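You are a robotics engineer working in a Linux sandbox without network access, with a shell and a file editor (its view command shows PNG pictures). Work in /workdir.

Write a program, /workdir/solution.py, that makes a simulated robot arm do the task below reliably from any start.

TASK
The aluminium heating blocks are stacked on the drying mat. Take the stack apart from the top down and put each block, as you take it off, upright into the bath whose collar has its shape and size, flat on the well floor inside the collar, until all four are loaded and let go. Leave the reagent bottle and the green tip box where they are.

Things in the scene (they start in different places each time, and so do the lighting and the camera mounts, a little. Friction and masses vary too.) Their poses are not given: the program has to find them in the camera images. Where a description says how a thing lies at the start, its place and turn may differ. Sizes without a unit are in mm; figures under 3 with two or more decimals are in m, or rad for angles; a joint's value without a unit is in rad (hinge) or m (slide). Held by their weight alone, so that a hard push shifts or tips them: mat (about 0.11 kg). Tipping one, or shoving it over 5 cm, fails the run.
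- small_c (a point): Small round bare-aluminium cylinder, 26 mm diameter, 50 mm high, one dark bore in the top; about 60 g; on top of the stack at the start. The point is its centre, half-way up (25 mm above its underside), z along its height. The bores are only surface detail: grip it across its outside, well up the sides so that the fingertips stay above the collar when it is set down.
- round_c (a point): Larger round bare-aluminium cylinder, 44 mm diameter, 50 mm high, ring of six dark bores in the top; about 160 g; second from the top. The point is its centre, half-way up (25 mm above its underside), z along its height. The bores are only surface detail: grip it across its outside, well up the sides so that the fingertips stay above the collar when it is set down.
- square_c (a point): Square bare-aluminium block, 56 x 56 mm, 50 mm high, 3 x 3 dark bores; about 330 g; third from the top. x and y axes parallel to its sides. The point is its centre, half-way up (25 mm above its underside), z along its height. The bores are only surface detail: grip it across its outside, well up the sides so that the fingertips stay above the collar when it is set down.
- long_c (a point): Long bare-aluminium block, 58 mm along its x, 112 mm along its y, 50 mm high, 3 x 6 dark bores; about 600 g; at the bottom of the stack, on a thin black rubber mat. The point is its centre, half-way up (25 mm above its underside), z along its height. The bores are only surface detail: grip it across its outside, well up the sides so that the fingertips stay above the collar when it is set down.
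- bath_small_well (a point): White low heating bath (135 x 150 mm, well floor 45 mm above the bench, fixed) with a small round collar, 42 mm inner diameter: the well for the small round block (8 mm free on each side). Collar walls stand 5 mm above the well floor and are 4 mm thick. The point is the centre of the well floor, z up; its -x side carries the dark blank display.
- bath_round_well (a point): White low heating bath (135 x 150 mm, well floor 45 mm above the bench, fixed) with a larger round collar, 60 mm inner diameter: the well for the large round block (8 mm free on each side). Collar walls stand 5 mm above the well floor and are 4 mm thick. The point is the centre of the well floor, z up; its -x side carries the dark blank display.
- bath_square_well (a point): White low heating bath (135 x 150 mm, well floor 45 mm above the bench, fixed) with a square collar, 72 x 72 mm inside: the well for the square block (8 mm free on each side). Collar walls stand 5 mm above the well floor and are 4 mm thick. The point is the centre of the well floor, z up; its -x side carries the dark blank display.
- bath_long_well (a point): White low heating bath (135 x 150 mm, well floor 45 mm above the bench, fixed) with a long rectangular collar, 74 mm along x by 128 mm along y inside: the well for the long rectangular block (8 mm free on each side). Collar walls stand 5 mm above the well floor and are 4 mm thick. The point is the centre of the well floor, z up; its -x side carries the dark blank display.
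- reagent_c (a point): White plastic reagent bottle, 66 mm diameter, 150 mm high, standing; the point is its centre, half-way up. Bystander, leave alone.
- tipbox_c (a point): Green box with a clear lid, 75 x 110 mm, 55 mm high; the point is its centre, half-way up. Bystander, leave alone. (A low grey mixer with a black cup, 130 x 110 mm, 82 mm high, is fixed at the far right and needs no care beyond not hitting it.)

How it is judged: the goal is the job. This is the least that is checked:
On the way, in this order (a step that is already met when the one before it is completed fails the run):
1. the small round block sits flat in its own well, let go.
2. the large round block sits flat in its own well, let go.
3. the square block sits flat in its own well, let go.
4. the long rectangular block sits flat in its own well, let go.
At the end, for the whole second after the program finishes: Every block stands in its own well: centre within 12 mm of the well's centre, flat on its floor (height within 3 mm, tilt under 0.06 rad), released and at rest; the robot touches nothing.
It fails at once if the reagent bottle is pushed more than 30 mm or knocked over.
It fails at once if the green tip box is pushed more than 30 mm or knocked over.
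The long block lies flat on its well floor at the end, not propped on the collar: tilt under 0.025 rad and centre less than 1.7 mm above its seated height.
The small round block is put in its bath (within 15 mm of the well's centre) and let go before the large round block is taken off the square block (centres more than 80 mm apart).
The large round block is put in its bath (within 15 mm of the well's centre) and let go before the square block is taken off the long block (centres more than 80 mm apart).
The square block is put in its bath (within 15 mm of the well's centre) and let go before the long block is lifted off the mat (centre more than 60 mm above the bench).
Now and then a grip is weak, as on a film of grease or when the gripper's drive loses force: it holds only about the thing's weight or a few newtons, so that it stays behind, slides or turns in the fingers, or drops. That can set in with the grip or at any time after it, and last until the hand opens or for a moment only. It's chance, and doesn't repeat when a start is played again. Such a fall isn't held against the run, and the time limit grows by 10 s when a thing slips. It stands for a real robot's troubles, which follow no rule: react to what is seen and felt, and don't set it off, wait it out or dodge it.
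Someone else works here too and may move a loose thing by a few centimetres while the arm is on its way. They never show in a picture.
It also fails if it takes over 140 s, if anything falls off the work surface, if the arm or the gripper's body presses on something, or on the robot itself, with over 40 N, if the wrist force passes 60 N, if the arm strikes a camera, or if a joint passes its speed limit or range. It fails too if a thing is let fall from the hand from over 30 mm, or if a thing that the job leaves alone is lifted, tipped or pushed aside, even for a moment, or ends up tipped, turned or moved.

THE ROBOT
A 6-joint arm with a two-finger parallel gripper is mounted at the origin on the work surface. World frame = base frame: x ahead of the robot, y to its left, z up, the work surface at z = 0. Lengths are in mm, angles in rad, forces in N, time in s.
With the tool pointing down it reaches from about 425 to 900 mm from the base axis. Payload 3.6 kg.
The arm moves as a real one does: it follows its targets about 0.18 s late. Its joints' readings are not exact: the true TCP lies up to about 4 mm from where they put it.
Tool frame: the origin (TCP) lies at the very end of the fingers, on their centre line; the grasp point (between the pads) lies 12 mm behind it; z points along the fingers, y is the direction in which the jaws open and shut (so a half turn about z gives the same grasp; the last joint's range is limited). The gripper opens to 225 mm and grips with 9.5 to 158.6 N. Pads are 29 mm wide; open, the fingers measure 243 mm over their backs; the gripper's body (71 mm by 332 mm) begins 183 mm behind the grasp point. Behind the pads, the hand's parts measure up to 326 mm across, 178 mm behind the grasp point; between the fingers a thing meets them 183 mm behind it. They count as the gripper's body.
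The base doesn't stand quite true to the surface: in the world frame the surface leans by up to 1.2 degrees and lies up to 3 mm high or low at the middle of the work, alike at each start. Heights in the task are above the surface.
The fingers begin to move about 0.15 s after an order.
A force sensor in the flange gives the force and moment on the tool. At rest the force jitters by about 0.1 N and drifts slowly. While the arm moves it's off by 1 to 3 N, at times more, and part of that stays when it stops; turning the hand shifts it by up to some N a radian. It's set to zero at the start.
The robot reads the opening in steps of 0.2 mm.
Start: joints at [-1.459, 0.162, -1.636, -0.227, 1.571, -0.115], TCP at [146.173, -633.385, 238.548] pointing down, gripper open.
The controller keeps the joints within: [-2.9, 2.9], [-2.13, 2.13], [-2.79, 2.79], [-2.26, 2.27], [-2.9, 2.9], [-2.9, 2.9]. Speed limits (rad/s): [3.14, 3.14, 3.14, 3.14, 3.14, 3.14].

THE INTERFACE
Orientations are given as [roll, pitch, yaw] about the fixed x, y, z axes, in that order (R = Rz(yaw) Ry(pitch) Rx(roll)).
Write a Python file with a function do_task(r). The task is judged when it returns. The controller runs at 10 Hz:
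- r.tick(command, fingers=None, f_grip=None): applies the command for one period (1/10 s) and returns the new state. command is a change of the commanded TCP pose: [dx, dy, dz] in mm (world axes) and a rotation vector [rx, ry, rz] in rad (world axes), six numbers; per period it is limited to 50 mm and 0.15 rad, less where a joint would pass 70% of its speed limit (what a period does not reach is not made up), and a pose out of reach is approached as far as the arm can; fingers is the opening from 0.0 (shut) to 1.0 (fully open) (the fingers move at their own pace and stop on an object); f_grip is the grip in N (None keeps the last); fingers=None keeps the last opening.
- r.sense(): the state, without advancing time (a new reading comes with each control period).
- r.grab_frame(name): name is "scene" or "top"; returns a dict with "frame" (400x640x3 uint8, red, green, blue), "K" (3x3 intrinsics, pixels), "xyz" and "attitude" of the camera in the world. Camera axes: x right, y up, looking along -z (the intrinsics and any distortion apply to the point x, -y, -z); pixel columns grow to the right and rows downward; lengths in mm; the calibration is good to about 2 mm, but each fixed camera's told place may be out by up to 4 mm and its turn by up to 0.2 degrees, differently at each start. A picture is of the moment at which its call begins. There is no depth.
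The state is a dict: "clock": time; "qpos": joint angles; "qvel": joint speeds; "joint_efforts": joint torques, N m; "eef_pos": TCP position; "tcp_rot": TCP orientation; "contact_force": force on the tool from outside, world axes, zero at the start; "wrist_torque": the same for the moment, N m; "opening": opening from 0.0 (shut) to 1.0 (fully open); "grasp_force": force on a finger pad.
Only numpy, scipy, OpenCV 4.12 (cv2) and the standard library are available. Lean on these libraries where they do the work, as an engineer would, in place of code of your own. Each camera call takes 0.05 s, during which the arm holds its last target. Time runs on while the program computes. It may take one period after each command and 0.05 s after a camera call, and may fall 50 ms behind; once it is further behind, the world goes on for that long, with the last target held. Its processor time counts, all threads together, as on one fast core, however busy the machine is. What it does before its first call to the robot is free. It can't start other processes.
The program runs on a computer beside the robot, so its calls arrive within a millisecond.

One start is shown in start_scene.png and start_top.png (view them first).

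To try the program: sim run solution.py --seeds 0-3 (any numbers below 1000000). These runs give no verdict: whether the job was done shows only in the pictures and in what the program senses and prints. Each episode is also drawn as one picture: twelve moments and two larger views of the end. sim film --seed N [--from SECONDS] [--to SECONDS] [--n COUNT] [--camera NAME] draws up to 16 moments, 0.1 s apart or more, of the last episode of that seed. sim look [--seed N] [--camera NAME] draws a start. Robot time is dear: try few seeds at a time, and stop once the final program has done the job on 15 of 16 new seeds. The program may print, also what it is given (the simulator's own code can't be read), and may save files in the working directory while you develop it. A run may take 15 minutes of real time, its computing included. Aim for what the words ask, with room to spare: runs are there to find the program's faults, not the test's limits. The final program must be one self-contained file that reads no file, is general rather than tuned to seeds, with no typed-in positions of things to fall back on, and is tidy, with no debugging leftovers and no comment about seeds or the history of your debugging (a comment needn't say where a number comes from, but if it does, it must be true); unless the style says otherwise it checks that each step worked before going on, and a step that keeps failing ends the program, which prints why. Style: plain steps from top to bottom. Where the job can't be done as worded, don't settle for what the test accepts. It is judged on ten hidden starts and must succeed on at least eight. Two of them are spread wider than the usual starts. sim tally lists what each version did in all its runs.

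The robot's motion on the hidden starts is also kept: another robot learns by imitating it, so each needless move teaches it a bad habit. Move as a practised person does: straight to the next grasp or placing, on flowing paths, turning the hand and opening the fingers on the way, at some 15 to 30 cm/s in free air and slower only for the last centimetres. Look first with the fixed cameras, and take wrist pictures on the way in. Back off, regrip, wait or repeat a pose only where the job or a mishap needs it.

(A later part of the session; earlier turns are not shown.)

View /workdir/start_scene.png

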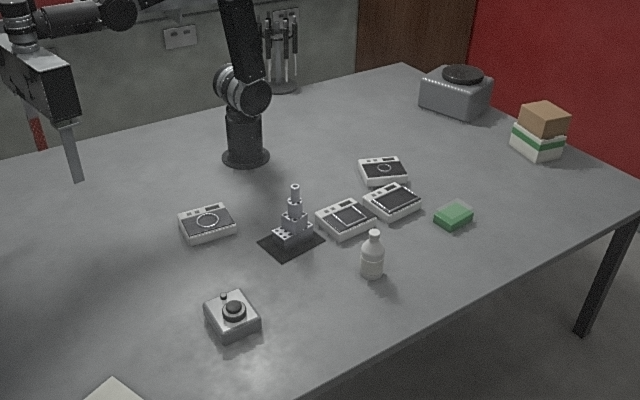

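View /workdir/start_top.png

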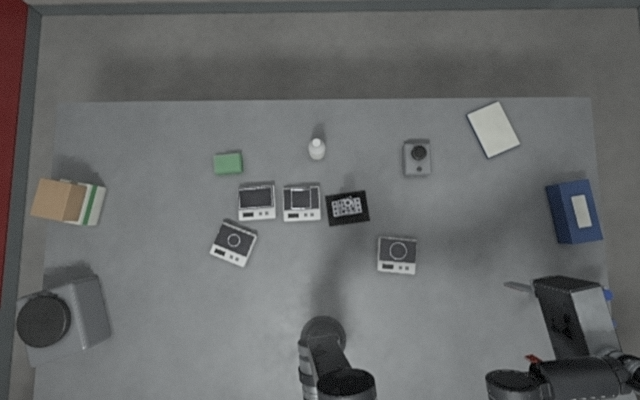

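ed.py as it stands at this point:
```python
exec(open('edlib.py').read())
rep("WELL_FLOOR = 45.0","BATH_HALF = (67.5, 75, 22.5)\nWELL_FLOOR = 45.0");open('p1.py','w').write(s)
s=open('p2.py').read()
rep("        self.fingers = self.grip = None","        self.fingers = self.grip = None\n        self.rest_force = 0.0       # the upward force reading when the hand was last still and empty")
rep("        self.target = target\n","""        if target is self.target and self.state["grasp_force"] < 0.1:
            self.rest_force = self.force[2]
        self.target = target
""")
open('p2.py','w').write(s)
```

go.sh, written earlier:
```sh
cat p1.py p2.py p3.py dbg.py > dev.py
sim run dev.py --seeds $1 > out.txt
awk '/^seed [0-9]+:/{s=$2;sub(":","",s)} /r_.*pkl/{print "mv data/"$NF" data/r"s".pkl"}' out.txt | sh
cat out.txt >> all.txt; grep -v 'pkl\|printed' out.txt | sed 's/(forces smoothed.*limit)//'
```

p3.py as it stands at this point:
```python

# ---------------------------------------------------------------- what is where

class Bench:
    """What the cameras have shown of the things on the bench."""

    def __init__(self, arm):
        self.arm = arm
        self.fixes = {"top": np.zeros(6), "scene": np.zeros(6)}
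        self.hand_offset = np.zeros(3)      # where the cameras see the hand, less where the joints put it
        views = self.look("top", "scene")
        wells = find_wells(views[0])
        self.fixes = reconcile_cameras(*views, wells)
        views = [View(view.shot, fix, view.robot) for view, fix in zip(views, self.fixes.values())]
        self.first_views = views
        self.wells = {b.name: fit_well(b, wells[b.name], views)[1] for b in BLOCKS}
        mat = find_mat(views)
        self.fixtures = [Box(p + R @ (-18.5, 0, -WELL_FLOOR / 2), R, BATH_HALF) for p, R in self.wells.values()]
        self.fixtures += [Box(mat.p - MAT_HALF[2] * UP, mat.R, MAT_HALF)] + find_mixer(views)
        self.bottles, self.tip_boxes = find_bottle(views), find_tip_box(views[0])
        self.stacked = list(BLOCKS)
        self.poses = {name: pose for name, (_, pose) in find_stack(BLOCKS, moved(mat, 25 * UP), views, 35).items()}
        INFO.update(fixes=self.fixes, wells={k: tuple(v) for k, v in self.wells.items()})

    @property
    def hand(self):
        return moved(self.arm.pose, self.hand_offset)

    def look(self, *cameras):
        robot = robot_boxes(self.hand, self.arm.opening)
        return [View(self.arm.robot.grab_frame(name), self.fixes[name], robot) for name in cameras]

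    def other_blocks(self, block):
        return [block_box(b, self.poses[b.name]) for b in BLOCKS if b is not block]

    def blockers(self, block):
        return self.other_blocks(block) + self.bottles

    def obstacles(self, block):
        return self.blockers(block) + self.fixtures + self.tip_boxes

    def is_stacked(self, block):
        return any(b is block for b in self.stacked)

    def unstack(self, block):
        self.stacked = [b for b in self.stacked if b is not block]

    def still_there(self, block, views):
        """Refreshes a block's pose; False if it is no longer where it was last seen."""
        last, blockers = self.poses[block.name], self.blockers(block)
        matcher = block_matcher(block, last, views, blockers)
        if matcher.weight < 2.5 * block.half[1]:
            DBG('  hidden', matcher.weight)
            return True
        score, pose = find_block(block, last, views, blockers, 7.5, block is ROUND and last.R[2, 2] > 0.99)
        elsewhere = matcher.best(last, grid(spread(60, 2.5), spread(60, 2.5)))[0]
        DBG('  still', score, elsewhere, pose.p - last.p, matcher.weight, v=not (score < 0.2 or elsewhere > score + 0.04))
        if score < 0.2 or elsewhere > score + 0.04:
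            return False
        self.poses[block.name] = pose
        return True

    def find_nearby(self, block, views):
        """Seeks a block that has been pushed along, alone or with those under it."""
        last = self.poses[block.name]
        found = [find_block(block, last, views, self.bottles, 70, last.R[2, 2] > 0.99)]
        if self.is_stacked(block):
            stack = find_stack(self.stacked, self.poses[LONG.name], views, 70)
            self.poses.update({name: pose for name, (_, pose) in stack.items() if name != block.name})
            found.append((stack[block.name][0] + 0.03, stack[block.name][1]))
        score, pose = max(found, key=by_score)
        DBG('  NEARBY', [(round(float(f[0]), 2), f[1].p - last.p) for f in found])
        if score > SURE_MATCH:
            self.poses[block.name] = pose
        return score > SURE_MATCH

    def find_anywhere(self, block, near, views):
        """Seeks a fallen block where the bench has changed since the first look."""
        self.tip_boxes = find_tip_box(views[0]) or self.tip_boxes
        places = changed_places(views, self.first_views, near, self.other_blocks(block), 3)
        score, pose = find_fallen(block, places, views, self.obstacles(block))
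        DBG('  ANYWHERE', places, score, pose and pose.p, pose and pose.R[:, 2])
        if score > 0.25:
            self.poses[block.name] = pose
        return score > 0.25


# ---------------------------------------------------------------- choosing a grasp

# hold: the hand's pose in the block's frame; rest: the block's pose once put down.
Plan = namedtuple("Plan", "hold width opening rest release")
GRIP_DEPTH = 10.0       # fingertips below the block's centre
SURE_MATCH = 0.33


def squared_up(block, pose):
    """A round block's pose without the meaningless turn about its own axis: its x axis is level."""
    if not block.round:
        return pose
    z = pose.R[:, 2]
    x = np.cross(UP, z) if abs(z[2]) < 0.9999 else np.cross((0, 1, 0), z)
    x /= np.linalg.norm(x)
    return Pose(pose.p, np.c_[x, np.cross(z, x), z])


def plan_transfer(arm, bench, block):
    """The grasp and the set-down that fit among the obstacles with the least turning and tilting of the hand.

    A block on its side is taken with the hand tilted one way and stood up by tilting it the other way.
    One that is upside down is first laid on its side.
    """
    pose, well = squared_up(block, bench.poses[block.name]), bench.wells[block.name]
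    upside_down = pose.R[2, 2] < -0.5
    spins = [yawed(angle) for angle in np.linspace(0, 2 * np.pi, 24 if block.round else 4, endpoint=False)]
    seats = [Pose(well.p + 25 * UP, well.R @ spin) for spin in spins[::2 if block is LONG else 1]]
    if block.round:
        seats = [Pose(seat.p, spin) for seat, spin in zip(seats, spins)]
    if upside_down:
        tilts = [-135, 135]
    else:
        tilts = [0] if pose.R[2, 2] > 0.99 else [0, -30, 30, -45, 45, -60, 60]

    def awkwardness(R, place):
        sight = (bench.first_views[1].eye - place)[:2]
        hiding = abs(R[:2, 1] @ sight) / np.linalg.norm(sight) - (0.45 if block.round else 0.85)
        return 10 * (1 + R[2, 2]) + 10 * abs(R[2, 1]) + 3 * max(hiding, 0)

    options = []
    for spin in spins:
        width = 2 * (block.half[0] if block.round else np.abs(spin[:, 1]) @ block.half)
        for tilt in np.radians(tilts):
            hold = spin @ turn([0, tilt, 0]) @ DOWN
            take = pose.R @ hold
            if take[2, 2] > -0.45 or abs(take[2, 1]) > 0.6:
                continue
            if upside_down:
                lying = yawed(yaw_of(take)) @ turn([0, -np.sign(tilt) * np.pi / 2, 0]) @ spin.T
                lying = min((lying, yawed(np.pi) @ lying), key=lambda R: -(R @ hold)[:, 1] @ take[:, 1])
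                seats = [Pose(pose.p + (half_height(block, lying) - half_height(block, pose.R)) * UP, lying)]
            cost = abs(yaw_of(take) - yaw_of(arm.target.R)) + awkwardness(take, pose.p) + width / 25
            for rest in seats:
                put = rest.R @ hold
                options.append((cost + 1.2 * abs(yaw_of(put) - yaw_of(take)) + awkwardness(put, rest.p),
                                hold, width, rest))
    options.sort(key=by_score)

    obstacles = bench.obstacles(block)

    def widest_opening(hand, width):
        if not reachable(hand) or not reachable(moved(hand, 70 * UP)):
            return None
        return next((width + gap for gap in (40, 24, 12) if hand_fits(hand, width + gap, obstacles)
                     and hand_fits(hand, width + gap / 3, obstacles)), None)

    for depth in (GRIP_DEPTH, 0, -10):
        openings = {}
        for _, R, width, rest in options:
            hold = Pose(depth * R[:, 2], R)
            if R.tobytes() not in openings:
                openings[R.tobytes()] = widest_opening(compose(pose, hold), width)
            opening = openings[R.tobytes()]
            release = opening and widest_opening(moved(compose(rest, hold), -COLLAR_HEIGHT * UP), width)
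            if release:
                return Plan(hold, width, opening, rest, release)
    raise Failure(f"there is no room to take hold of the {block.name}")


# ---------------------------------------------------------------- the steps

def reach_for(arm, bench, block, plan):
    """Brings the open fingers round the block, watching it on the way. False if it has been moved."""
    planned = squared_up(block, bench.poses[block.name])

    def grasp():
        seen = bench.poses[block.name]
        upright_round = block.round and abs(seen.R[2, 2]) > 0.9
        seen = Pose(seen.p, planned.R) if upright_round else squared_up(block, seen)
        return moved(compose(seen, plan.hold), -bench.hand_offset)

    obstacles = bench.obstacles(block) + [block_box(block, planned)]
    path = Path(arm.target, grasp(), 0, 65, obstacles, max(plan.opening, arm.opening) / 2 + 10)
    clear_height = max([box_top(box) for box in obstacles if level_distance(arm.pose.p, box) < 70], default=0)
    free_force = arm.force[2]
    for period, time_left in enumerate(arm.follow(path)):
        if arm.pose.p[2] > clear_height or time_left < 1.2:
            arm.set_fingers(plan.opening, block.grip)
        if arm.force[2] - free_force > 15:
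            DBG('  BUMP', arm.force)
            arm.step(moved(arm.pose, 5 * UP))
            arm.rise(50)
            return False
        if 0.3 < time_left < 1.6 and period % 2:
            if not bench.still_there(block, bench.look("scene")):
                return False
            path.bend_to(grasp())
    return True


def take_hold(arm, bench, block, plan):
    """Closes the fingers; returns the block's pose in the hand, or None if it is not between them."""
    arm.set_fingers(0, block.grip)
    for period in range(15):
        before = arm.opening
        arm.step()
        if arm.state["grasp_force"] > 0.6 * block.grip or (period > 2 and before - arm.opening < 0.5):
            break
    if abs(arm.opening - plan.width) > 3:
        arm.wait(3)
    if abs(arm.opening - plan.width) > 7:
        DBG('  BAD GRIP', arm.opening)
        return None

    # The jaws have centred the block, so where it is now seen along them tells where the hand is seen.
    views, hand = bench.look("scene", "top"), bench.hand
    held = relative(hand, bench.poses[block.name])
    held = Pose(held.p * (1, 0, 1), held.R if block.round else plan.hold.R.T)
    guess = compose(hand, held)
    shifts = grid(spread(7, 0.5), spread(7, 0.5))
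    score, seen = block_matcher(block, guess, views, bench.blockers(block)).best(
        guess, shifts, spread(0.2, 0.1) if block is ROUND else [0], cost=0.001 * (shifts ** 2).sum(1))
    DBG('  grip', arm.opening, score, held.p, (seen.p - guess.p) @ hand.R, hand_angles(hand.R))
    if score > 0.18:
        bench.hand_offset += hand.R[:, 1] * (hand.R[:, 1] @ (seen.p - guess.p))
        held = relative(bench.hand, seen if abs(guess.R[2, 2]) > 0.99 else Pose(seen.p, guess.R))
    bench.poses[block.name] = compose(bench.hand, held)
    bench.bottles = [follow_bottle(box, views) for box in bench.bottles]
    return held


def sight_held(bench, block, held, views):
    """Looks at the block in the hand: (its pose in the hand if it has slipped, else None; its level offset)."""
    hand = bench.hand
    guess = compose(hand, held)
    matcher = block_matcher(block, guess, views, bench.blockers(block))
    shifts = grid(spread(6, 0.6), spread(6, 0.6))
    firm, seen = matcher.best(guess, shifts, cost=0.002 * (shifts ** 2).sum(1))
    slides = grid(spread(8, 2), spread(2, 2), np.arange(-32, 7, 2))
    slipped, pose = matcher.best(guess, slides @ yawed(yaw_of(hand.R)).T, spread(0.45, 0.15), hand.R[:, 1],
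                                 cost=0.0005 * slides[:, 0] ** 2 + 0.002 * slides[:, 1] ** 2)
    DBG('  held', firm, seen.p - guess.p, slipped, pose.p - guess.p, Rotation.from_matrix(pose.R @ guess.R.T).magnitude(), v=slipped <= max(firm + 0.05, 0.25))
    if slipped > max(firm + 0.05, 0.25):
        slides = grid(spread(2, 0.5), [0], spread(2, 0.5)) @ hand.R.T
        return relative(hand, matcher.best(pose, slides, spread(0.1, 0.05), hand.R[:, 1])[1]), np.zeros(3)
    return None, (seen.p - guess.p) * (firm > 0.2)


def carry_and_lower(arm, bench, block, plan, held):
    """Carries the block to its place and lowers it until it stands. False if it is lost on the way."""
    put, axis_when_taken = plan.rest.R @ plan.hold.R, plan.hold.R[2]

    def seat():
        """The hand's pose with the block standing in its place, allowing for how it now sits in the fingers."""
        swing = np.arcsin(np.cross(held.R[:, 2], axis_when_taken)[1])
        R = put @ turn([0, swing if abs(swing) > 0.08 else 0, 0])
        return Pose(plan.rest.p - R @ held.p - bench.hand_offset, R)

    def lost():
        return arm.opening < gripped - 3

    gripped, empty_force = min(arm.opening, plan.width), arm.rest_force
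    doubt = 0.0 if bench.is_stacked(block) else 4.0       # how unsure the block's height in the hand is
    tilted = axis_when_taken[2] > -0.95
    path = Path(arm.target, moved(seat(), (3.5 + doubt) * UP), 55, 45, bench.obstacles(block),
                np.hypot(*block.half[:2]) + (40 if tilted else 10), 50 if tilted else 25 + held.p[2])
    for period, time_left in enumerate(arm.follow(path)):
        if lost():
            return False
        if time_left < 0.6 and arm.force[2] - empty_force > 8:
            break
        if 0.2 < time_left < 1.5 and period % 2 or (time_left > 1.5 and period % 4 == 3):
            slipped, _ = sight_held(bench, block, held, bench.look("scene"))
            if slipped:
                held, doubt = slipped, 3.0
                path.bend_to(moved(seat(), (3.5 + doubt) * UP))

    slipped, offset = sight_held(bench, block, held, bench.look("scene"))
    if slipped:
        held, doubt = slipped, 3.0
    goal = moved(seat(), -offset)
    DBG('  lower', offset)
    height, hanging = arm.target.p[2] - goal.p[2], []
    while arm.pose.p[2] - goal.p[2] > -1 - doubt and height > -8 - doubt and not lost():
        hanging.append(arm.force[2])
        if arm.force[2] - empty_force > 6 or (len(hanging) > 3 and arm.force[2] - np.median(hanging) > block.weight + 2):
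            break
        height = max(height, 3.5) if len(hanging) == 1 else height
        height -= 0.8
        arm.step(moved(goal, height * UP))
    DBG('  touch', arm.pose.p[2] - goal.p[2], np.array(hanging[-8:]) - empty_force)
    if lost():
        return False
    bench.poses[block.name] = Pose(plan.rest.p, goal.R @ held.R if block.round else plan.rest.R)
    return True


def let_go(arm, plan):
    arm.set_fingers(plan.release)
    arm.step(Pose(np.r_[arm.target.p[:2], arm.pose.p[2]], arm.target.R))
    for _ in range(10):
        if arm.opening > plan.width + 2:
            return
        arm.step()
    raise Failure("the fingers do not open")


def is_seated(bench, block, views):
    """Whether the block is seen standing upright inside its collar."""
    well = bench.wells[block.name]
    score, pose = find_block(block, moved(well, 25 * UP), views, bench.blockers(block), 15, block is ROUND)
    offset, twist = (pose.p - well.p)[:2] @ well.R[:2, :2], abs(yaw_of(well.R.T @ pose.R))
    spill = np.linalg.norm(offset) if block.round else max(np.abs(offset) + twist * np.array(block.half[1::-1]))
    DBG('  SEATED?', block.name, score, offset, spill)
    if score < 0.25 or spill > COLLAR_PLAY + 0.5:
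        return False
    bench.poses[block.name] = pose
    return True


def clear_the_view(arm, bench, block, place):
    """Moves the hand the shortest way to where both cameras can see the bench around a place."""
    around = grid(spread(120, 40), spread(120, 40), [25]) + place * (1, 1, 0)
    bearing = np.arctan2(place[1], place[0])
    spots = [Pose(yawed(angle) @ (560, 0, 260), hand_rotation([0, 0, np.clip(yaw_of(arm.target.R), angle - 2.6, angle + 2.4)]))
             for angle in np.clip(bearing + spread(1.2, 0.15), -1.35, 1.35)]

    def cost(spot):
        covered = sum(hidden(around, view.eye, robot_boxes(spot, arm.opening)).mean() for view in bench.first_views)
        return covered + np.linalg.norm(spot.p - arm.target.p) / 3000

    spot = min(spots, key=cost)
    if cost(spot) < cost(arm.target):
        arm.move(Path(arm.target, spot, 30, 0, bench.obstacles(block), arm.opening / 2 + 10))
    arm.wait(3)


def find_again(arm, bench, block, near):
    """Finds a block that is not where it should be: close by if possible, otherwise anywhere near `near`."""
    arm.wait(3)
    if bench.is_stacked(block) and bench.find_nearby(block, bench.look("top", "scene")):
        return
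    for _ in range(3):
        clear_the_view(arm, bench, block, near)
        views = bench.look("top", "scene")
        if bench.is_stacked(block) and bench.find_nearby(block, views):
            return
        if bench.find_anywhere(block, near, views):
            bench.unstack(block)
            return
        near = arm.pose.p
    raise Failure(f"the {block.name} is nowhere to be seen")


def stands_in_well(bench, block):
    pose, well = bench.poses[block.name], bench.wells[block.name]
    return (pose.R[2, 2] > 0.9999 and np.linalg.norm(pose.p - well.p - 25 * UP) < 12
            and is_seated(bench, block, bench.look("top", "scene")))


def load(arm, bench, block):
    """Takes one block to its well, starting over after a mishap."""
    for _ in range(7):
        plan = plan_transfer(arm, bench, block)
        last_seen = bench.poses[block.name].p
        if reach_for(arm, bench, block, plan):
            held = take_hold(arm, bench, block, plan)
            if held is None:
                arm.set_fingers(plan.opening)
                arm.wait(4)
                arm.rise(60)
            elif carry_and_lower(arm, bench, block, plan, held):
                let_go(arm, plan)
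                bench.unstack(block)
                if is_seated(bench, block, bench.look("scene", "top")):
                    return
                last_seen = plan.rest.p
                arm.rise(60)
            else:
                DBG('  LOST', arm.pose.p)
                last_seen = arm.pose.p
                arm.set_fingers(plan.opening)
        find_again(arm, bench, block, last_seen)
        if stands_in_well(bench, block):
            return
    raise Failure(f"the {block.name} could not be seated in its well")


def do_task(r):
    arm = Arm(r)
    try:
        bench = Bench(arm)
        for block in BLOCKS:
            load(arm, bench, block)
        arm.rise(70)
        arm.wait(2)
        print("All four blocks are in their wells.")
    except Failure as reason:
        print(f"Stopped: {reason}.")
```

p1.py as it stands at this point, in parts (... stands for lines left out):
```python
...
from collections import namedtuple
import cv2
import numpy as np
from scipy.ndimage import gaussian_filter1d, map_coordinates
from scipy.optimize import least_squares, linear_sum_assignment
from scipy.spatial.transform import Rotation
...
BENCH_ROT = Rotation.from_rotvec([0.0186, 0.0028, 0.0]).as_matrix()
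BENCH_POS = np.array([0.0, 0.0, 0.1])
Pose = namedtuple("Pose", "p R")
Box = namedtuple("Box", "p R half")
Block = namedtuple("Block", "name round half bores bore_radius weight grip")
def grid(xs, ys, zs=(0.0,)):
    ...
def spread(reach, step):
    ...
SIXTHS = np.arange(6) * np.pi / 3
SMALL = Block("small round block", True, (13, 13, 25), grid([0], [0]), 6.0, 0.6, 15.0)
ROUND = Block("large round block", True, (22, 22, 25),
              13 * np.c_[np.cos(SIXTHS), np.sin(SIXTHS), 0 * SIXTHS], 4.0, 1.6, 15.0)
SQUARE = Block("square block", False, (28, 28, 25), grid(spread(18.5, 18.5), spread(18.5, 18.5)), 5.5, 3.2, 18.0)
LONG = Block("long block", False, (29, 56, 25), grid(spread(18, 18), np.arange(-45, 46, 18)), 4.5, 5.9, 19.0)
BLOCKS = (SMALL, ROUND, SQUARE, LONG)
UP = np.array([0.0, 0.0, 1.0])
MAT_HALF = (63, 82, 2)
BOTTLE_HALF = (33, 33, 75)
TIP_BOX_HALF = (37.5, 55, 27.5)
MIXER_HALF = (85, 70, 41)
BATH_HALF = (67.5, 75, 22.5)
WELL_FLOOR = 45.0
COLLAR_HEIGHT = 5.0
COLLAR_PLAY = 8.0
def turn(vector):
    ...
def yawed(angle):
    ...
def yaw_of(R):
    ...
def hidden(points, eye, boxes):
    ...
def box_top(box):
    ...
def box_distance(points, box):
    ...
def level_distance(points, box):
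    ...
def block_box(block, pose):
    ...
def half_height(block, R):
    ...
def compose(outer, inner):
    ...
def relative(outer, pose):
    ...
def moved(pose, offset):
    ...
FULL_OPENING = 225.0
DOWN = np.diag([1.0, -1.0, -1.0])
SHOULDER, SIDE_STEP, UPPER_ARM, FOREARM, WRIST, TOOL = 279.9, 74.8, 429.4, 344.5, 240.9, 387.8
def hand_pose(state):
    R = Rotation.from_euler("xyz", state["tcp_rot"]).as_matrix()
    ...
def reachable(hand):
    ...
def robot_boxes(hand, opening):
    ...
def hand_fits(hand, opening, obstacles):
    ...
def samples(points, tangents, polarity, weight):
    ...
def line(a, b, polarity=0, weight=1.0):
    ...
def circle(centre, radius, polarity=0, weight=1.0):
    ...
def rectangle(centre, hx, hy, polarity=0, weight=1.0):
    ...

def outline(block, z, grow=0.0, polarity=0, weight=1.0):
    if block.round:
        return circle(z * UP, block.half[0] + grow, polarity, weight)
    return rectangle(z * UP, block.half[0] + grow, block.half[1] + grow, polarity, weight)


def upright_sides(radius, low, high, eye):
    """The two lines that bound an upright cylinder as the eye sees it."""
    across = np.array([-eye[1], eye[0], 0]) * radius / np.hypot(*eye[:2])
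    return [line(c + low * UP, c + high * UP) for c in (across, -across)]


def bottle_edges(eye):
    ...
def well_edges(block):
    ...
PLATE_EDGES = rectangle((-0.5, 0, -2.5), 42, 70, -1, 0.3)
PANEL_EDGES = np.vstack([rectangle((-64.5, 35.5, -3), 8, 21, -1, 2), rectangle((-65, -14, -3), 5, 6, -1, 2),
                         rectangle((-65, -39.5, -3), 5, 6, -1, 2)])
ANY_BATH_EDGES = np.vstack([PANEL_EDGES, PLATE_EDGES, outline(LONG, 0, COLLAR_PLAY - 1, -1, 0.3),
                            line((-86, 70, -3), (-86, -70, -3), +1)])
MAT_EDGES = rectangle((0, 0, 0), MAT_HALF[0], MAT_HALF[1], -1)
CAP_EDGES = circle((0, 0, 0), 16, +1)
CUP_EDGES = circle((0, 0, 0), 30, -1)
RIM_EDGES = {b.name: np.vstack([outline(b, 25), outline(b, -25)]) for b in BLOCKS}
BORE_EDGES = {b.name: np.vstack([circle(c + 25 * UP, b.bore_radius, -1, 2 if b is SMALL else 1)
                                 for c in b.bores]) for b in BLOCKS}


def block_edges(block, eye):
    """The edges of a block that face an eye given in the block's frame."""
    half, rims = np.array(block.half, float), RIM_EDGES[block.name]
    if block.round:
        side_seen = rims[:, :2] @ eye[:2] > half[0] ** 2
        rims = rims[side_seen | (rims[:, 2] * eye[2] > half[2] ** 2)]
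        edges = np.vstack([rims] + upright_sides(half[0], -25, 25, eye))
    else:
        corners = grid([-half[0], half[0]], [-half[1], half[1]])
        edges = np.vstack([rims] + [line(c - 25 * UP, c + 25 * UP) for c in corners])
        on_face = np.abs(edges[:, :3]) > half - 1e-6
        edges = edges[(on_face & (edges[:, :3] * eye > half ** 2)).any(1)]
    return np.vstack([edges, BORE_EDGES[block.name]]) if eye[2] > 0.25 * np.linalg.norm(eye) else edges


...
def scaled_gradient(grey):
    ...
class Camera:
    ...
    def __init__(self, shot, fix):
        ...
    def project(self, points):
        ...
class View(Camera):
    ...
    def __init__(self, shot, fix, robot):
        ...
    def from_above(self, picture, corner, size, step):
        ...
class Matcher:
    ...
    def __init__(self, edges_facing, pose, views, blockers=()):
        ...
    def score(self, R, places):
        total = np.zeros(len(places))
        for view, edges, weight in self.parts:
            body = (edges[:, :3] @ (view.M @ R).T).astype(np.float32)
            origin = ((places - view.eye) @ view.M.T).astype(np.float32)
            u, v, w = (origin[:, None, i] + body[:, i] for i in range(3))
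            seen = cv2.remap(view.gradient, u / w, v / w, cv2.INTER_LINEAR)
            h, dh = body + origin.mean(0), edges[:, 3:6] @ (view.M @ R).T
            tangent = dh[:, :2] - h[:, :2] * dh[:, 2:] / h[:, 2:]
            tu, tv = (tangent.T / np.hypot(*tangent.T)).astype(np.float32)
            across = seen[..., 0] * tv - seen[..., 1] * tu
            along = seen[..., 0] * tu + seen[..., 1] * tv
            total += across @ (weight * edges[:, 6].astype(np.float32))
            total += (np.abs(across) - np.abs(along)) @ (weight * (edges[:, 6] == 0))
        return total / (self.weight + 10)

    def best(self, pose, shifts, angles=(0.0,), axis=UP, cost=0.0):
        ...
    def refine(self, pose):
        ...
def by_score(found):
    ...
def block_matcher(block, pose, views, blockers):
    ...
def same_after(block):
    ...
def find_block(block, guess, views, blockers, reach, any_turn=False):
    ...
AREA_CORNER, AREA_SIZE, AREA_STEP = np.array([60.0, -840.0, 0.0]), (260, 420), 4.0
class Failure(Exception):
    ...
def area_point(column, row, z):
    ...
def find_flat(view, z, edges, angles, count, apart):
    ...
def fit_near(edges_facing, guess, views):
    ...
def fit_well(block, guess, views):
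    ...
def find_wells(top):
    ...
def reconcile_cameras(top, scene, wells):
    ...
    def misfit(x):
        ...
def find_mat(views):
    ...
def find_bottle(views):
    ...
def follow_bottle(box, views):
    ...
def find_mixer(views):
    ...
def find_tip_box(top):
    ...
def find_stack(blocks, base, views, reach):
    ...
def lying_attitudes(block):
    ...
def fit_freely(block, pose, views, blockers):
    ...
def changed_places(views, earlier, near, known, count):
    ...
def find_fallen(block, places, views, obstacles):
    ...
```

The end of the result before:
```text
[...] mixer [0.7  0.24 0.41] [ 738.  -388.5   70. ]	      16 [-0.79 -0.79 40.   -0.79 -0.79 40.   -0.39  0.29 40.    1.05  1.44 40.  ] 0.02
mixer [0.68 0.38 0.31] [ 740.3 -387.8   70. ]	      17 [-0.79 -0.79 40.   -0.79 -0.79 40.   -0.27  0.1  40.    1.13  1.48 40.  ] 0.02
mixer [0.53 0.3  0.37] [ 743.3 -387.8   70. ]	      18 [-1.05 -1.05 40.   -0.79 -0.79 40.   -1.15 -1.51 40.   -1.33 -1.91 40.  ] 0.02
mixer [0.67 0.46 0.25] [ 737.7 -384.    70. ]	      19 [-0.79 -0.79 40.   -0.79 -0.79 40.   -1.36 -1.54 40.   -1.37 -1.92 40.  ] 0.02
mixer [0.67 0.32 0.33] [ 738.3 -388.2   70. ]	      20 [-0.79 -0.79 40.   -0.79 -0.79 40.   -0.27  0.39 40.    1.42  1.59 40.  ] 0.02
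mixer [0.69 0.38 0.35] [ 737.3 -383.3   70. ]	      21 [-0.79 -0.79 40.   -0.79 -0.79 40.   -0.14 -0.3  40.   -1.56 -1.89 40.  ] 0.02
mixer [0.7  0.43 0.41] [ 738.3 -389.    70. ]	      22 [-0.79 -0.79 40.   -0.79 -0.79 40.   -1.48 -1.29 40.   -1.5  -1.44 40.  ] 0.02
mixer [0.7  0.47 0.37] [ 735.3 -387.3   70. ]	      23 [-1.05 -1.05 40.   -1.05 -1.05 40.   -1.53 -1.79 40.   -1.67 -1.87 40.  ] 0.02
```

```bash
cd /workdir; cat > ed.py <<'E'
exec(open('edlib.py').read());s=open('p3.py').read()
rep("""                options.append((cost + 1.2 * abs(yaw_of(put) - yaw_of(take)) + awkwardness(put, rest.p),
                                hold, width, rest))""","""                turning = 1.2 * abs(yaw_of(put) - yaw_of(take))
                if block is SQUARE:     # the long block comes next, and is taken across its width
                    turning += np.arcsin(min(abs(put[:, 1] @ bench.poses[LONG.name].R[:, 1]), 1))
                options.append((cost + turning + awkwardness(put, rest.p), hold, width, rest))""")
open('p3.py','w').write(s)
E
python3 ed.py; sh go.sh 4-7
```

```text
seed 4: ran (30.22 s, 0.87 s of it while the program computed)
  peaks : {'wrist_N': 19.1, 'joint_speed': 0.25}
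    recon 1.13 0.1
    5.07   grip 25.68 0.49 [-0.41 -0.   -9.1 ] [1.48 1.43 0.  ] [ 0.   -0.   -1.05]
    7.72   lower [-0.6  3.   0. ]
    8.47   touch -0.05 [-1.47 -1.34 -1.35 -1.38 -1.23 -1.06 -1.05  5.02]
    8.67   SEATED? small round block 0.48 [ 4.04 -2.09] 4.55
    11.92   grip 43.65 0.32 [-0.45 -0.   -9.05] [-0.82  2.41 -0.  ] [ 0.   -0.   -1.05]
    13.67   held 0.4 [1.8 0.6 0. ] 0.47 [1.73 1.   2.  ] 0.15
    14.02   held 0.39 [0.6 0.  0. ] 0.47 [ 0.  0. -2.] 0.15
    14.02   lower [0. 0. 0.]
    15.37   touch -0.5 [-1.79 -2.   -1.7  -3.06 -1.99 -2.16 -2.19 10.31]
    15.57   SEATED? large round block 0.49 [ 5.52 -3.16] 6.36
    18.37   grip 56.0 0.56 [-0.21  0.   -9.03] [-0.26 -0.66  0.  ] [ 0.   -0.   -1.16]
    20.62   lower [ 0.6 -2.4  0. ]
    21.47   touch 0.03 [-4.29 -3.36 -3.09 -3.08 -2.73 -2.78  0.64  7.31]
    21.67   SEATED? square block 0.37 [ 2.88 -1.09] 5.26
    22.82   hidden 139.05
    24.67   grip 57.94 0.56 [-0.78 -0.   -8.92] [ 0.19 -0.46  0.  ] [-0.   -0.   -1.18]
    26.97   lower [-1.2 -0.6  0. ]
    27.72   touch 0.0 [-8.41 -7.39 -6.59 -6.57 -6.45 -6.25 -6.72  4.03]
    27.92   SEATED? long block 0.59 [ 0.71 -1.13] 1.69
    All four blocks are in their wells.
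seed 5: ran (36.83 s, 1.18 s of it while the program computed)
  peaks : {'wrist_N': 12.18, 'joint_speed': 0.2}
    recon 0.93 0.08
    6.37   grip 25.68 0.39 [-0.31  0.   -8.96] [-0.43 -0.25 -0.  ] [ 0.   -0.   -1.05]
    6.87   held 0.5 [ 0.  -0.6  0. ] 0.56 [0. 0. 2.] 0.15
    8.77   lower [-0.6  0.   0. ]
    9.52   touch 2.92 [-2.49 -1.84 -1.5  -0.89 -1.38 -1.05 -0.85  1.47]
    9.72   SEATED? small round block 0.57 [-0.68 -3.45] 3.51
    10.62   hidden 29.8
    12.72   grip 43.65 0.35 [-0.34  0.   -9.  ] [0.43 0.25 0.  ] [ 0.   -0.   -1.05]
    13.22   held 0.01 [3.6 3.  0. ] 0.38 [ -1.     1.73 -14.  ] 0.15
    13.37   LOST [606.57 255.25 153.05]
    13.67   NEARBY [(0.38, array([-4. , -1.5,  0. ])), (0.4, array([-4.31, -1.17, -0.  ]))]
    15.53   grip 43.65 0.34 [-0.55 -0.   -9.17] [0. 0. 0.] [ 0.   -0.   -1.05]
    16.02   held 0.33 [0. 0. 0.] 0.38 [-1.    1.73  2.  ] 0.15
    17.62   lower [0.  1.2 0. ]
    18.38   touch 2.91 [-3.42 -3.19 -2.64 -2.34 -2.51 -2.   -2.07  1.44]
    18.57   SEATED? large round block 0.28 [ 3.26 -3.41] 4.72
    21.38   grip 56.0 0.41 [-0.03  0.   -9.  ] [ 0.86 -2.79  0.  ] [ 0.   -0.   -1.81]
    25.38   lower [-3.   1.2  0. ]
    26.32   touch 0.0 [-3.45 -3.62 -3.41 -3.52 -3.56 -3.7  -0.55  6.6 ]
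    26.52   SEATED? square block 0.46 [ 2.17 -2.39] 3.58
    31.18   grip 57.94 0.6 [-0.18  0.   -8.88] [-0.01  1.5  -0.  ] [ 0.   -0.   -1.56]
    33.48   lower [-0.6 -0.6  0. ]
    34.33   touch 0.07 [-7.64 -7.39 -7.15 -7.48 -6.38 -7.06 -3.68  9.77]
    34.52   SEATED? long block 0.59 [ 2.05 -0.18] 2.05
    All four blocks are in their wells.
seed 6: ran (35.95 s, 0.9 s of it while the program computed)
  peaks : {'wrist_N': 14.35, 'joint_speed': 0.29}
    recon 0.28 0.05
    5.15   hidden 31.57
    6.45   grip 25.68 0.51 [-0.32 -0.   -9.29] [ 2.05 -0.55  0.  ] [ 0.   -0.   -1.05]
    7.40   held 0.47 [-3.   1.2  0. ] 0.53 [0. 0. 4.] 0.15
    8.15   held 0.53 [ 0.6 -1.2  0. ] 0.6 [-1.73 -1.   -2.  ] 0.15
    8.85   lower [ 0.  -1.2  0. ]
    9.90   touch 1.0 [-0.63 -0.73 -0.86 -0.66 -0.55 -0.71 -0.07  6.65]
    10.10   SEATED? small round block 0.52 [0.83 2.58] 2.71
    11.20   hidden 46.09
    11.45   hidden 42.05
    13.15   grip 43.65 0.29 [-0.2 -0.  -9.1] [-1.62  0.8  -0.  ] [ 0.   -0.   -1.05]
    15.80   held 0.46 [-1.2 -2.4  0. ] 0.53 [ 1.   -1.73  4.  ] 0.15
    16.15   lower [ 0.6 -0.6  0. ]
    16.60   touch 6.58 [-3.79 -2.35 -2.06 -2.44  2.51]
    16.80   SEATED? large round block 0.52 [-1.49 -0.8 ] 1.7
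    20.55   grip 56.2 0.44 [-0.26  0.   -9.24] [0. 0. 0.] [ 0.   -0.   -1.34]
    24.45   lower [-1.2 -1.8  0. ]
    25.20   touch 0.09 [-6.1  -4.89 -4.39 -4.21 -4.33 -4.32 -4.16  0.97]
    25.40   SEATED? square block 0.47 [ 1.13 -3.28] 4.12
    29.95   grip 57.94 0.51 [-0.39  0.   -9.16] [ 0.11 -0.49  0.  ] [ 0.   -0.   -1.34]
    32.60   lower [-0.6  0.   0. ]
    33.45   touch -0.0 [-6.59 -6.35 -6.34 -6.63 -6.68 -6.44 -2.46 10.3 ]
    33.65   SEATED? long block 0.58 [ 1.72 -1.14] 1.72
    All four blocks are in their wells.
seed 7: ran (36.29 s, 0.94 s of it while the program computed)
  peaks : {'wrist_N': 11.64, 'joint_speed': 0.33}
    recon 0.62 0.12
    3.79   grip 25.68 0.31 [-0.32 -0.   -9.2 ] [-4.6   3.89 -0.01] [-0.   -0.   -0.79]
    4.29   held 0.34 [ 1.8 -0.6  0. ] 0.41 [-4.24  1.41 -6.  ] 0.15
    6.44   held 0.6 [ 3.6 -0.6  0. ] 0.67 [-0.    2.83 -6.  ] 0.15
    6.89   held 0.51 [1.8 1.2 0. ] 0.58 [ 2.83 -0.    4.  ] 0.3
    6.89   lower [0. 0. 0.]
    8.84   touch -4.2 [ 0.35 -0.36 -0.9  -0.59 -0.28 -0.34 -0.67 -0.83]
    9.04   SEATED? small round block 0.36 [1.74 2.82] 3.31
    12.69   grip 43.65 0.44 [-1.1  -0.   -8.98] [-0.71  0.71  0.03] [-0.    0.05 -0.79]
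    15.09   lower [ 1.8 -0.6  0. ]
    15.84   touch -0.0 [-1.57 -1.57 -1.04 -1.33 -1.   -1.13 -1.24  4.41]
    16.04   SEATED? large round block 0.52 [ 2.12 -0.56] 2.19
    19.04   grip 56.0 0.46 [-1.22  0.   -8.89] [-0.47  0.88  0.02] [ 0.    0.05 -1.08]
    22.94   lower [4.2 0.6 0. ]
    23.79   touch 0.11 [-3.97 -3.58 -4.28 -3.73 -3.76 -2.45 -3.76  5.06]
    23.99   SEATED? square block 0.54 [ 2.17 -0.8 ] 3.15
    28.59   grip 57.94 0.55 [-1.21 -0.   -8.9 ] [-1.32 -0.72  0.06] [-0.    0.05 -1.07]
    32.94   lower [1.8 1.2 0. ]
    33.79   touch 0.1 [-7.55 -7.31 -7.17 -7.27 -7.08 -7.22 -0.56  8.56]
    33.99   SEATED? long block 0.46 [0.89 1.11] 1.45
    All four blocks are in their wells.
seed 4 drawn, picture: /workdir/pics/film_33_4.png
seed 5 drawn, picture: /workdir/pics/film_33_5.png
seed 6 drawn, picture: /workdir/pics/film_33_6.png
seed 7 drawn, picture: /workdir/pics/film_33_7.png
4 run
```

```bash
cd /workdir; cat > t4.py <<'E'
import pickle,time,sys
exec(''.join(open(f).read() for f in('p1.py','p2.py','p3.py','dbg.py')))
def cases(seeds):
  for sd in seeds:
    L,P,I=pickle.load(open(f'data/r{sd}.pkl','rb'))
    mk=lambda n,f,st:View(f,I['fixes'][n],robot_boxes(hand_pose(st),st['opening']*225))
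    bot=find_bottle([mk(*P[0]),mk(*P[1])])
    for b in BLOCKS:
        w=Pose(*I['wells'][b.name])
        T=[s for s,*_ in L if s['grasp_force']>5 and np.linalg.norm(hand_pose(s).p-w.p)<45]
        if not T: continue
        st=T[-1];h=hand_pose(st);g=moved(w,25*UP)
        tops=[mk(*p) for p in P if p[0]=='top' and p[2]['clock']>st['clock']]
        tops=[v for v in tops if not hidden(w.p+grid([-20,20],[-20,20],[50]),v.eye,v.robot).any()]
        if not tops: continue
        sc,tr=find_block(b,g,tops,[],10,b is ROUND)
        rel=[p for p in P if p[0]=='scene' and p[2]['clock']>st['clock']][0]
        low=[p for p in P if p[0]=='scene' and p[2]['clock']<st['clock']][-1]
        yield sd,b,w,h,sc,tr,mk(*rel),mk(*low),hand_pose(low[2]),bot
if __name__=='__main__':
  C=list(cases(range(8)))
  def wts(top,bot,side,bore,grow=0):
    def f(b,eye):
        e=block_edges(b,eye).copy();isb=e[:,6]!=0
        e[:,7]*=np.where(isb,bore,np.where(e[:,2]>24.9,top,np.where(e[:,2]<-24.9,bot,side)))
        k=~isb&(e[:,2]>24.9);e[k,:2]*=1+grow/np.array(b.half[:2]);return e
    return f
  Vs=[wts(1,1,1,1),wts(1,0,0,1),wts(0,0,0,1),wts(.5,.3,.3,1),wts(.5,.3,.3,1,1),wts(1,1,1,1,1)];E=[]
  for sd,b,w,h,sc,tr,rel,low,hl,bot in C:
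    row=[]
    for f in Vs:
        M=Matcher(lambda e:f(b,e),tr,[rel],bot);row.append((M.refine(M.best(tr,grid(spread(7,1),spread(7,1)))[1])[1].p-tr.p)[:2])
    E.append(row);print(sd,b.name[:6],'%.2f'%sc,'in well',(tr.p-w.p)[:2].round(1),'vs hand',(tr.p-h.p)[:2].round(1),np.ravel(row[:4]).round(1))
  print(np.mean(E,0).T,np.std(E,0).T,sep='\n')
E
python3 t4.py
```

```text
0 small  0.62 in well [-2.  -1.6] vs hand [-1.8 -0.9] [ 1.5 -0.5  1.  -1.  -0.5 -1.5  0.7 -0.4]
0 large  0.52 in well [3.2 1.8] vs hand [3.1 1.1] [-2.   0.5 -0.5  0.2 -0.7  0.2 -0.7  0.3]
0 square 0.66 in well [ 3.  -1.2] vs hand [ 3.2 -0.7] [-1.2  0.3 -1.   0.3 -1.   0.5 -1.2  0.3]
1 small  0.64 in well [-1.7  0.5] vs hand [-2.2  1.9] [ 1.1 -0.8  1.  -0.8  1.2 -1.2  1.2 -1.2]
1 large  0.55 in well [0.7 0.7] vs hand [-0.4  1.5] [-1.7 -0.2 -1.3 -0.5 -1.7 -0.5 -1.7 -0.3]
1 square 0.66 in well [1.8 2.2] vs hand [0.7 3.2] [ 0.3 -2.3 -0.1 -2.   0.  -1.2  0.2 -2. ]
2 small  0.75 in well [-1.8  2. ] vs hand [0.5 5.3] [ 2.3  0.7  1.5  0.   1.  -0.2  1.5  0.2]
2 large  0.53 in well [ 0.  -1.8] vs hand [2.6 2.2] [-1.   0.8 -1.1  0.  -2.3  0.5 -1.7  0.3]
2 square 0.64 in well [ 1.2 -2.8] vs hand [ 3.7 -1.8] [ 0.2  1.   0.  -1.2 -1.2  0.2  0.   0.7]
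3 small  0.75 in well [ 2.  -2.2] vs hand [-0.6 -2.6] [-3.5 -1.9 -3.7 -0.8 -1.5  0.7 -3.  -1. ]
3 large  0.56 in well [ 4.7 -2.7] vs hand [-1.  -2.1] [ 0.8 -0.9 -0.5 -0.5 -1.2 -0.4 -0.3 -0.5]
3 square 0.60 in well [3.8 0.7] vs hand [4.2 1.7] [-2.3  2.   0.7 -1.  -0.7 -0.8 -1.6  0.6]
4 small  0.63 in well [ 2.5 -2.7] vs hand [ 0.6 -1.8] [ 1.5  0.3 -1.   1.5 -1.3  0.8 -1.   1.5]
4 large  0.53 in well [ 4.5 -2.7] vs hand [-1.8 -1.5] [ 0.5 -0.5 -0.3  0.  -0.3  0.5 -0.2  0.4]
4 square 0.65 in well [ 1.6 -0.9] vs hand [-1.7 -3.3] [ 1.4 -1.  -0.5 -0.3  0.   0.7  0.3  0.3]
5 small  0.66 in well [ 1.8 -6.2] vs hand [-0.8 -2.5] [-1.3  2.8 -0.4  2.5 -1.1  2.8 -1.2  2.7]
5 large  0.53 in well [ 4.  -3.5] vs hand [0.8 2.3] [-2.5  0.5 -2.7  0.5 -3.   1.  -2.7  0.9]
5 square 0.59 in well [ 0.  -3.4] vs hand [-1.8 -1.1] [ 1.   0.3  1.3  0.1 -0.3 -0.5  1.   0. ]
6 small  0.72 in well [0.2 4.5] vs hand [-1.1  0.9] [ 0.5 -2.   1.2 -1.  -2.  -0.7 -0.7 -1. ]
6 large  0.56 in well [ 0.5 -1.2] vs hand [-0.2 -1.2] [-1.5  0.  -2.   0.2 -2.5  0.7 -2.2  0.5]
6 square 0.65 in well [ 0.7 -2.2] vs hand [-0.8 -2.2] [-0.2 -0.9  0.   0.  -0.9 -0.5  0.  -0.5]
7 small  0.74 in well [ 5.7 -4.3] vs hand [-0.2 -1.4] [-6.2  3.4 -5.9  0.7 -1.  -1.2 -0.7 -1.5]
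7 large  0.55 in well [ 3.2 -2. ] vs hand [-0.5 -3.9] [-1.5  1.5 -1.2  1.  -2.   1.3 -1.9  1.2]
7 square 0.54 in well [ 2.5 -1.3] vs hand [ 0.7 -2.7] [ 0.2  0.8  0.   0.2  0.  -0.5  0.   0.4]
[[-0.57 -0.65 -0.96 -0.66 -0.49 -0.56]
 [ 0.16 -0.08  0.03  0.08  0.13  0.31]]
[[1.89 1.65 1.   1.18 1.04 2.02]
 [1.37 0.93 0.97 1.   0.96 1.11]]
```

```bash
cd /workdir; cat > ed.py <<'E'
exec(open('edlib.py').read())
rep("np.vstack([outline(b, 25), outline(b, -25)])","np.vstack([outline(b, 25, 1, 0, 0.5), outline(b, -25, 0, 0, 0.3)])")
rep("def upright_sides(radius, low, high, eye):","def upright_sides(radius, low, high, eye, weight=1.0):")
rep("c + high * UP) for c","c + high * UP, 0, weight) for c")
rep("-25, 25, eye))","-25, 25, eye, 0.3))");rep("line(c - 25 * UP, c + 25 * UP) for c in corners","line(c - 25 * UP, c + 25 * UP, 0, 0.3) for c in corners")
rep("self.weight + 10","self.weight + 4")
open('p1.py','w').write(s)
E
python3 ed.py; cat > t5.py <<'E'
exec(open('t4.py').read().split("if __name__")[0])
E=[]
for sd,b,w,h,sc,tr,rel,low,hl,bot in cases(range(8)):
    L,P,I=pickle.load(open(f'data/r{sd}.pkl','rb'))
    held=relative(h,tr);print(sd,b.name,held.p)
    T=np.array([l[0]['clock'] for l in L]);X=np.array([hand_pose(l[0]).p for l in L]);Vv=np.gradient(X,T,axis=0);o=[]
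    for n,f,st in P:
        if n=='scene' and abs(st['opening']*225-2*b.half[0])<.7 and st['grasp_force']>5:
            v=View(f,I['fixes'][n],robot_boxes(hand_pose(st),st['opening']*225));g=compose(hand_pose(st),held)
            M=block_matcher(b,g,[v],bot);s_,p=M.best(g,grid(spread(9,.5),spread(9,.5)),spread(.2,.1) if b is ROUND else [0])
            a=np.arctan2(*(v.eye-g.p)[1::-1]);e=(p.p-g.p)@yawed(a);vel=Vv[abs(T-st['clock']).argmin()]@yawed(a)
            o.append('%.2f(%.1f %.1f)'%(s_,*e[:2]));E.append(np.r_[e[:2],vel,1])
    print('    ',*o)
E=np.array(E);E=E[abs(E[:,:2]).max(1)<7];x=np.linalg.lstsq(E[:,2:],E[:,:2],rcond=None)[0];print(x.T*[100,100,100,1],(E[:,:2]-E[:,2:]@x).std(0))
E
python3 t5.py
```

```text
0 small round block [ 0.29  1.95 -9.14]
     0.52(0.8 2.7) 0.63(0.0 0.0)
0 large round block [ 1.35 -3.53 -9.22]
     0.52(-2.6 -2.6) 0.35(-1.1 -0.3)
0 square block [ 1.31 -2.81 -9.25]
     0.52(-2.3 1.0) 0.71(-1.1 -0.3)
1 small round block [-2.44  0.23 -9.1 ]
     0.64(2.5 0.1) 0.53(0.9 0.4)
1 large round block [-1.96 -0.72 -3.93]
     0.33(-5.5 -1.1) 0.36(-6.8 -1.4)
1 square block [-2.65 -0.78 -2.53]
     0.66(-7.3 -2.0) 0.63(-9.6 -1.1)
2 small round block [-4.03 -3.47 -9.02]
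     0.48(1.0 1.1) 0.47(2.8 2.1)
2 large round block [-0.46 -3.18 -9.13]
     0.37(-0.4 1.1) 0.60(-1.8 -0.9)
2 square block [ 0.68 -3.99 -3.28]
     0.49(-8.9 0.9) 0.59(-1.4 0.4)
3 small round block [ 1.06  2.36 -9.04]
     0.54(-1.4 -0.4) 0.55(-1.0 1.7)
3 large round block [  1.35   2.04 -14.11]
     0.60(3.5 0.4) 0.09(4.0 -8.2)
3 square block [-2.71 -3.67 -9.01]
     0.53(-4.1 -2.2) 0.40(-0.0 -0.7)
4 small round block [ 1.82  0.52 -9.14]
     0.54(-2.2 -1.3) 0.52(-3.8 -0.5) 0.56(-2.1 -1.3) 0.59(-2.5 0.1) 0.50(-2.8 0.5) 0.65(-3.5 0.4) 0.59(-3.5 0.3) 0.57(-2.8 0.9) 0.61(-2.8 0.8)
4 large round block [ 0.35  2.44 -9.09]
     0.40(-0.9 -0.5) 0.48(-1.8 0.1) 0.50(-1.1 -0.1) 0.54(-1.4 0.3) 0.50(-1.0 0.5) 0.60(-1.4 0.2) 0.49(-0.6 0.8) 0.51(-0.6 0.8)
4 square block [ 3.75  1.12 -8.98]
     0.68(-3.9 0.6) 0.71(-4.3 0.4) 0.67(-4.5 0.8) 0.73(-3.9 0.6) 0.70(-3.0 1.1) 0.71(-1.6 0.8) 0.65(-0.5 0.8) 0.61(-0.3 0.4) 0.62(-0.4 -0.3)
5 small round block [ 2.81  1.95 -6.9 ]
     0.58(-10.3 2.5) 0.61(-9.9 2.8) 0.52(-10.2 2.6) 0.36(-9.5 2.8) 0.57(-9.1 2.6) 0.53(-9.0 2.2) 0.53(-8.4 1.6) 0.51(-7.9 2.1)
5 large round block [-0.58 -1.9  -6.36]
     0.42(-8.8 -1.1) 0.30(12.7 0.1) 0.42(-9.9 -0.7) 0.39(-9.9 -0.7) 0.40(-9.2 -0.7) 0.33(-9.9 -0.6) 0.29(-9.6 -0.8) 0.19(-9.2 0.4) 0.16(-8.8 0.2) 0.21(-9.9 0.6)
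5 square block [ 1.52  1.53 -9.03]
     0.51(2.5 2.5) 0.52(2.1 2.8) 0.59(1.8 2.4) 0.66(2.3 1.9) 0.60(1.4 1.6) 0.59(2.0 0.6) 0.71(0.9 0.5) 0.77(0.9 -0.7) 0.79(0.3 0.6) 0.67(-0.2 0.5) 0.56(0.5 0.1) 0.55(1.0 0.3)
6 small round block [-2.19  0.88 -8.46]
     0.56(1.4 -0.1) 0.45(3.1 -0.7) 0.53(2.4 -1.3) 0.54(-0.1 -0.7) 0.53(2.1 -0.9) 0.69(2.0 -1.6) 0.63(1.3 -1.5) 0.72(2.0 -2.2)
6 large round block [ 1.21  1.67 -7.26]
     0.28(-7.9 2.6) 0.31(-7.0 1.5) 0.37(-7.3 1.2) 0.41(-6.2 1.5) 0.58(-6.6 1.3) 0.55(-6.7 0.6) 0.66(-7.0 1.1) 0.68(-6.3 1.1) 0.67(-6.3 1.1) 0.62(-6.0 0.7)
6 square block [ 2.14  0.48 -9.2 ]
     0.53(-2.0 1.6) 0.62(-1.3 1.6) 0.63(-1.2 1.6) 0.64(-1.0 0.5) 0.67(-1.0 0.6) 0.56(-1.8 0.2) 0.64(-1.1 0.0) 0.71(-0.9 -0.4) 0.69(-0.5 -0.2) 0.64(-0.5 -0.2) 0.62(-1.0 -0.3) 0.56(-0.8 -0.8)
7 small round block [ 0.3   1.54 -8.75]
     0.51(-3.6 -2.0) 0.57(-3.9 -1.1) 0.67(-4.6 -2.0) 0.69(-3.7 -1.5) 0.69(-2.3 -2.2) 0.73(-1.5 -1.4) 0.73(-2.0 -0.6) 0.70(-0.6 -1.0) 0.71(-1.4 -1.6) 0.80(0.3 -0.4)
7 large round block [ 1.55  3.2  -9.06]
     0.60(-3.0 -0.3) 0.60(-3.6 0.0) 0.67(-3.6 -0.1) 0.63(-3.2 -0.1) 0.66(-2.2 0.1) 0.65(-2.2 0.0) 0.64(-1.8 0.2) 0.70(-1.1 -0.1)
7 square block [ 2.66 -0.18 -8.88]
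     0.70(-5.6 -2.1) 0.73(-5.6 -2.1) 0.71(-5.1 -2.2) 0.74(-3.9 -2.2) 0.77(-3.3 -2.3) 0.76(-2.5 -1.7) 0.72(-2.7 -1.4) 0.72(-1.6 -1.3) 0.72(-0.8 -0.7) 0.67(-0.7 -0.7) 0.70(0.0 -0.7) 0.74(0.0 0.0)
[[-0.41 -0.59 -0.88 -1.53]
 [ 0.2  -0.26 -0.02 -0.05]] [2.31 1.08]
```

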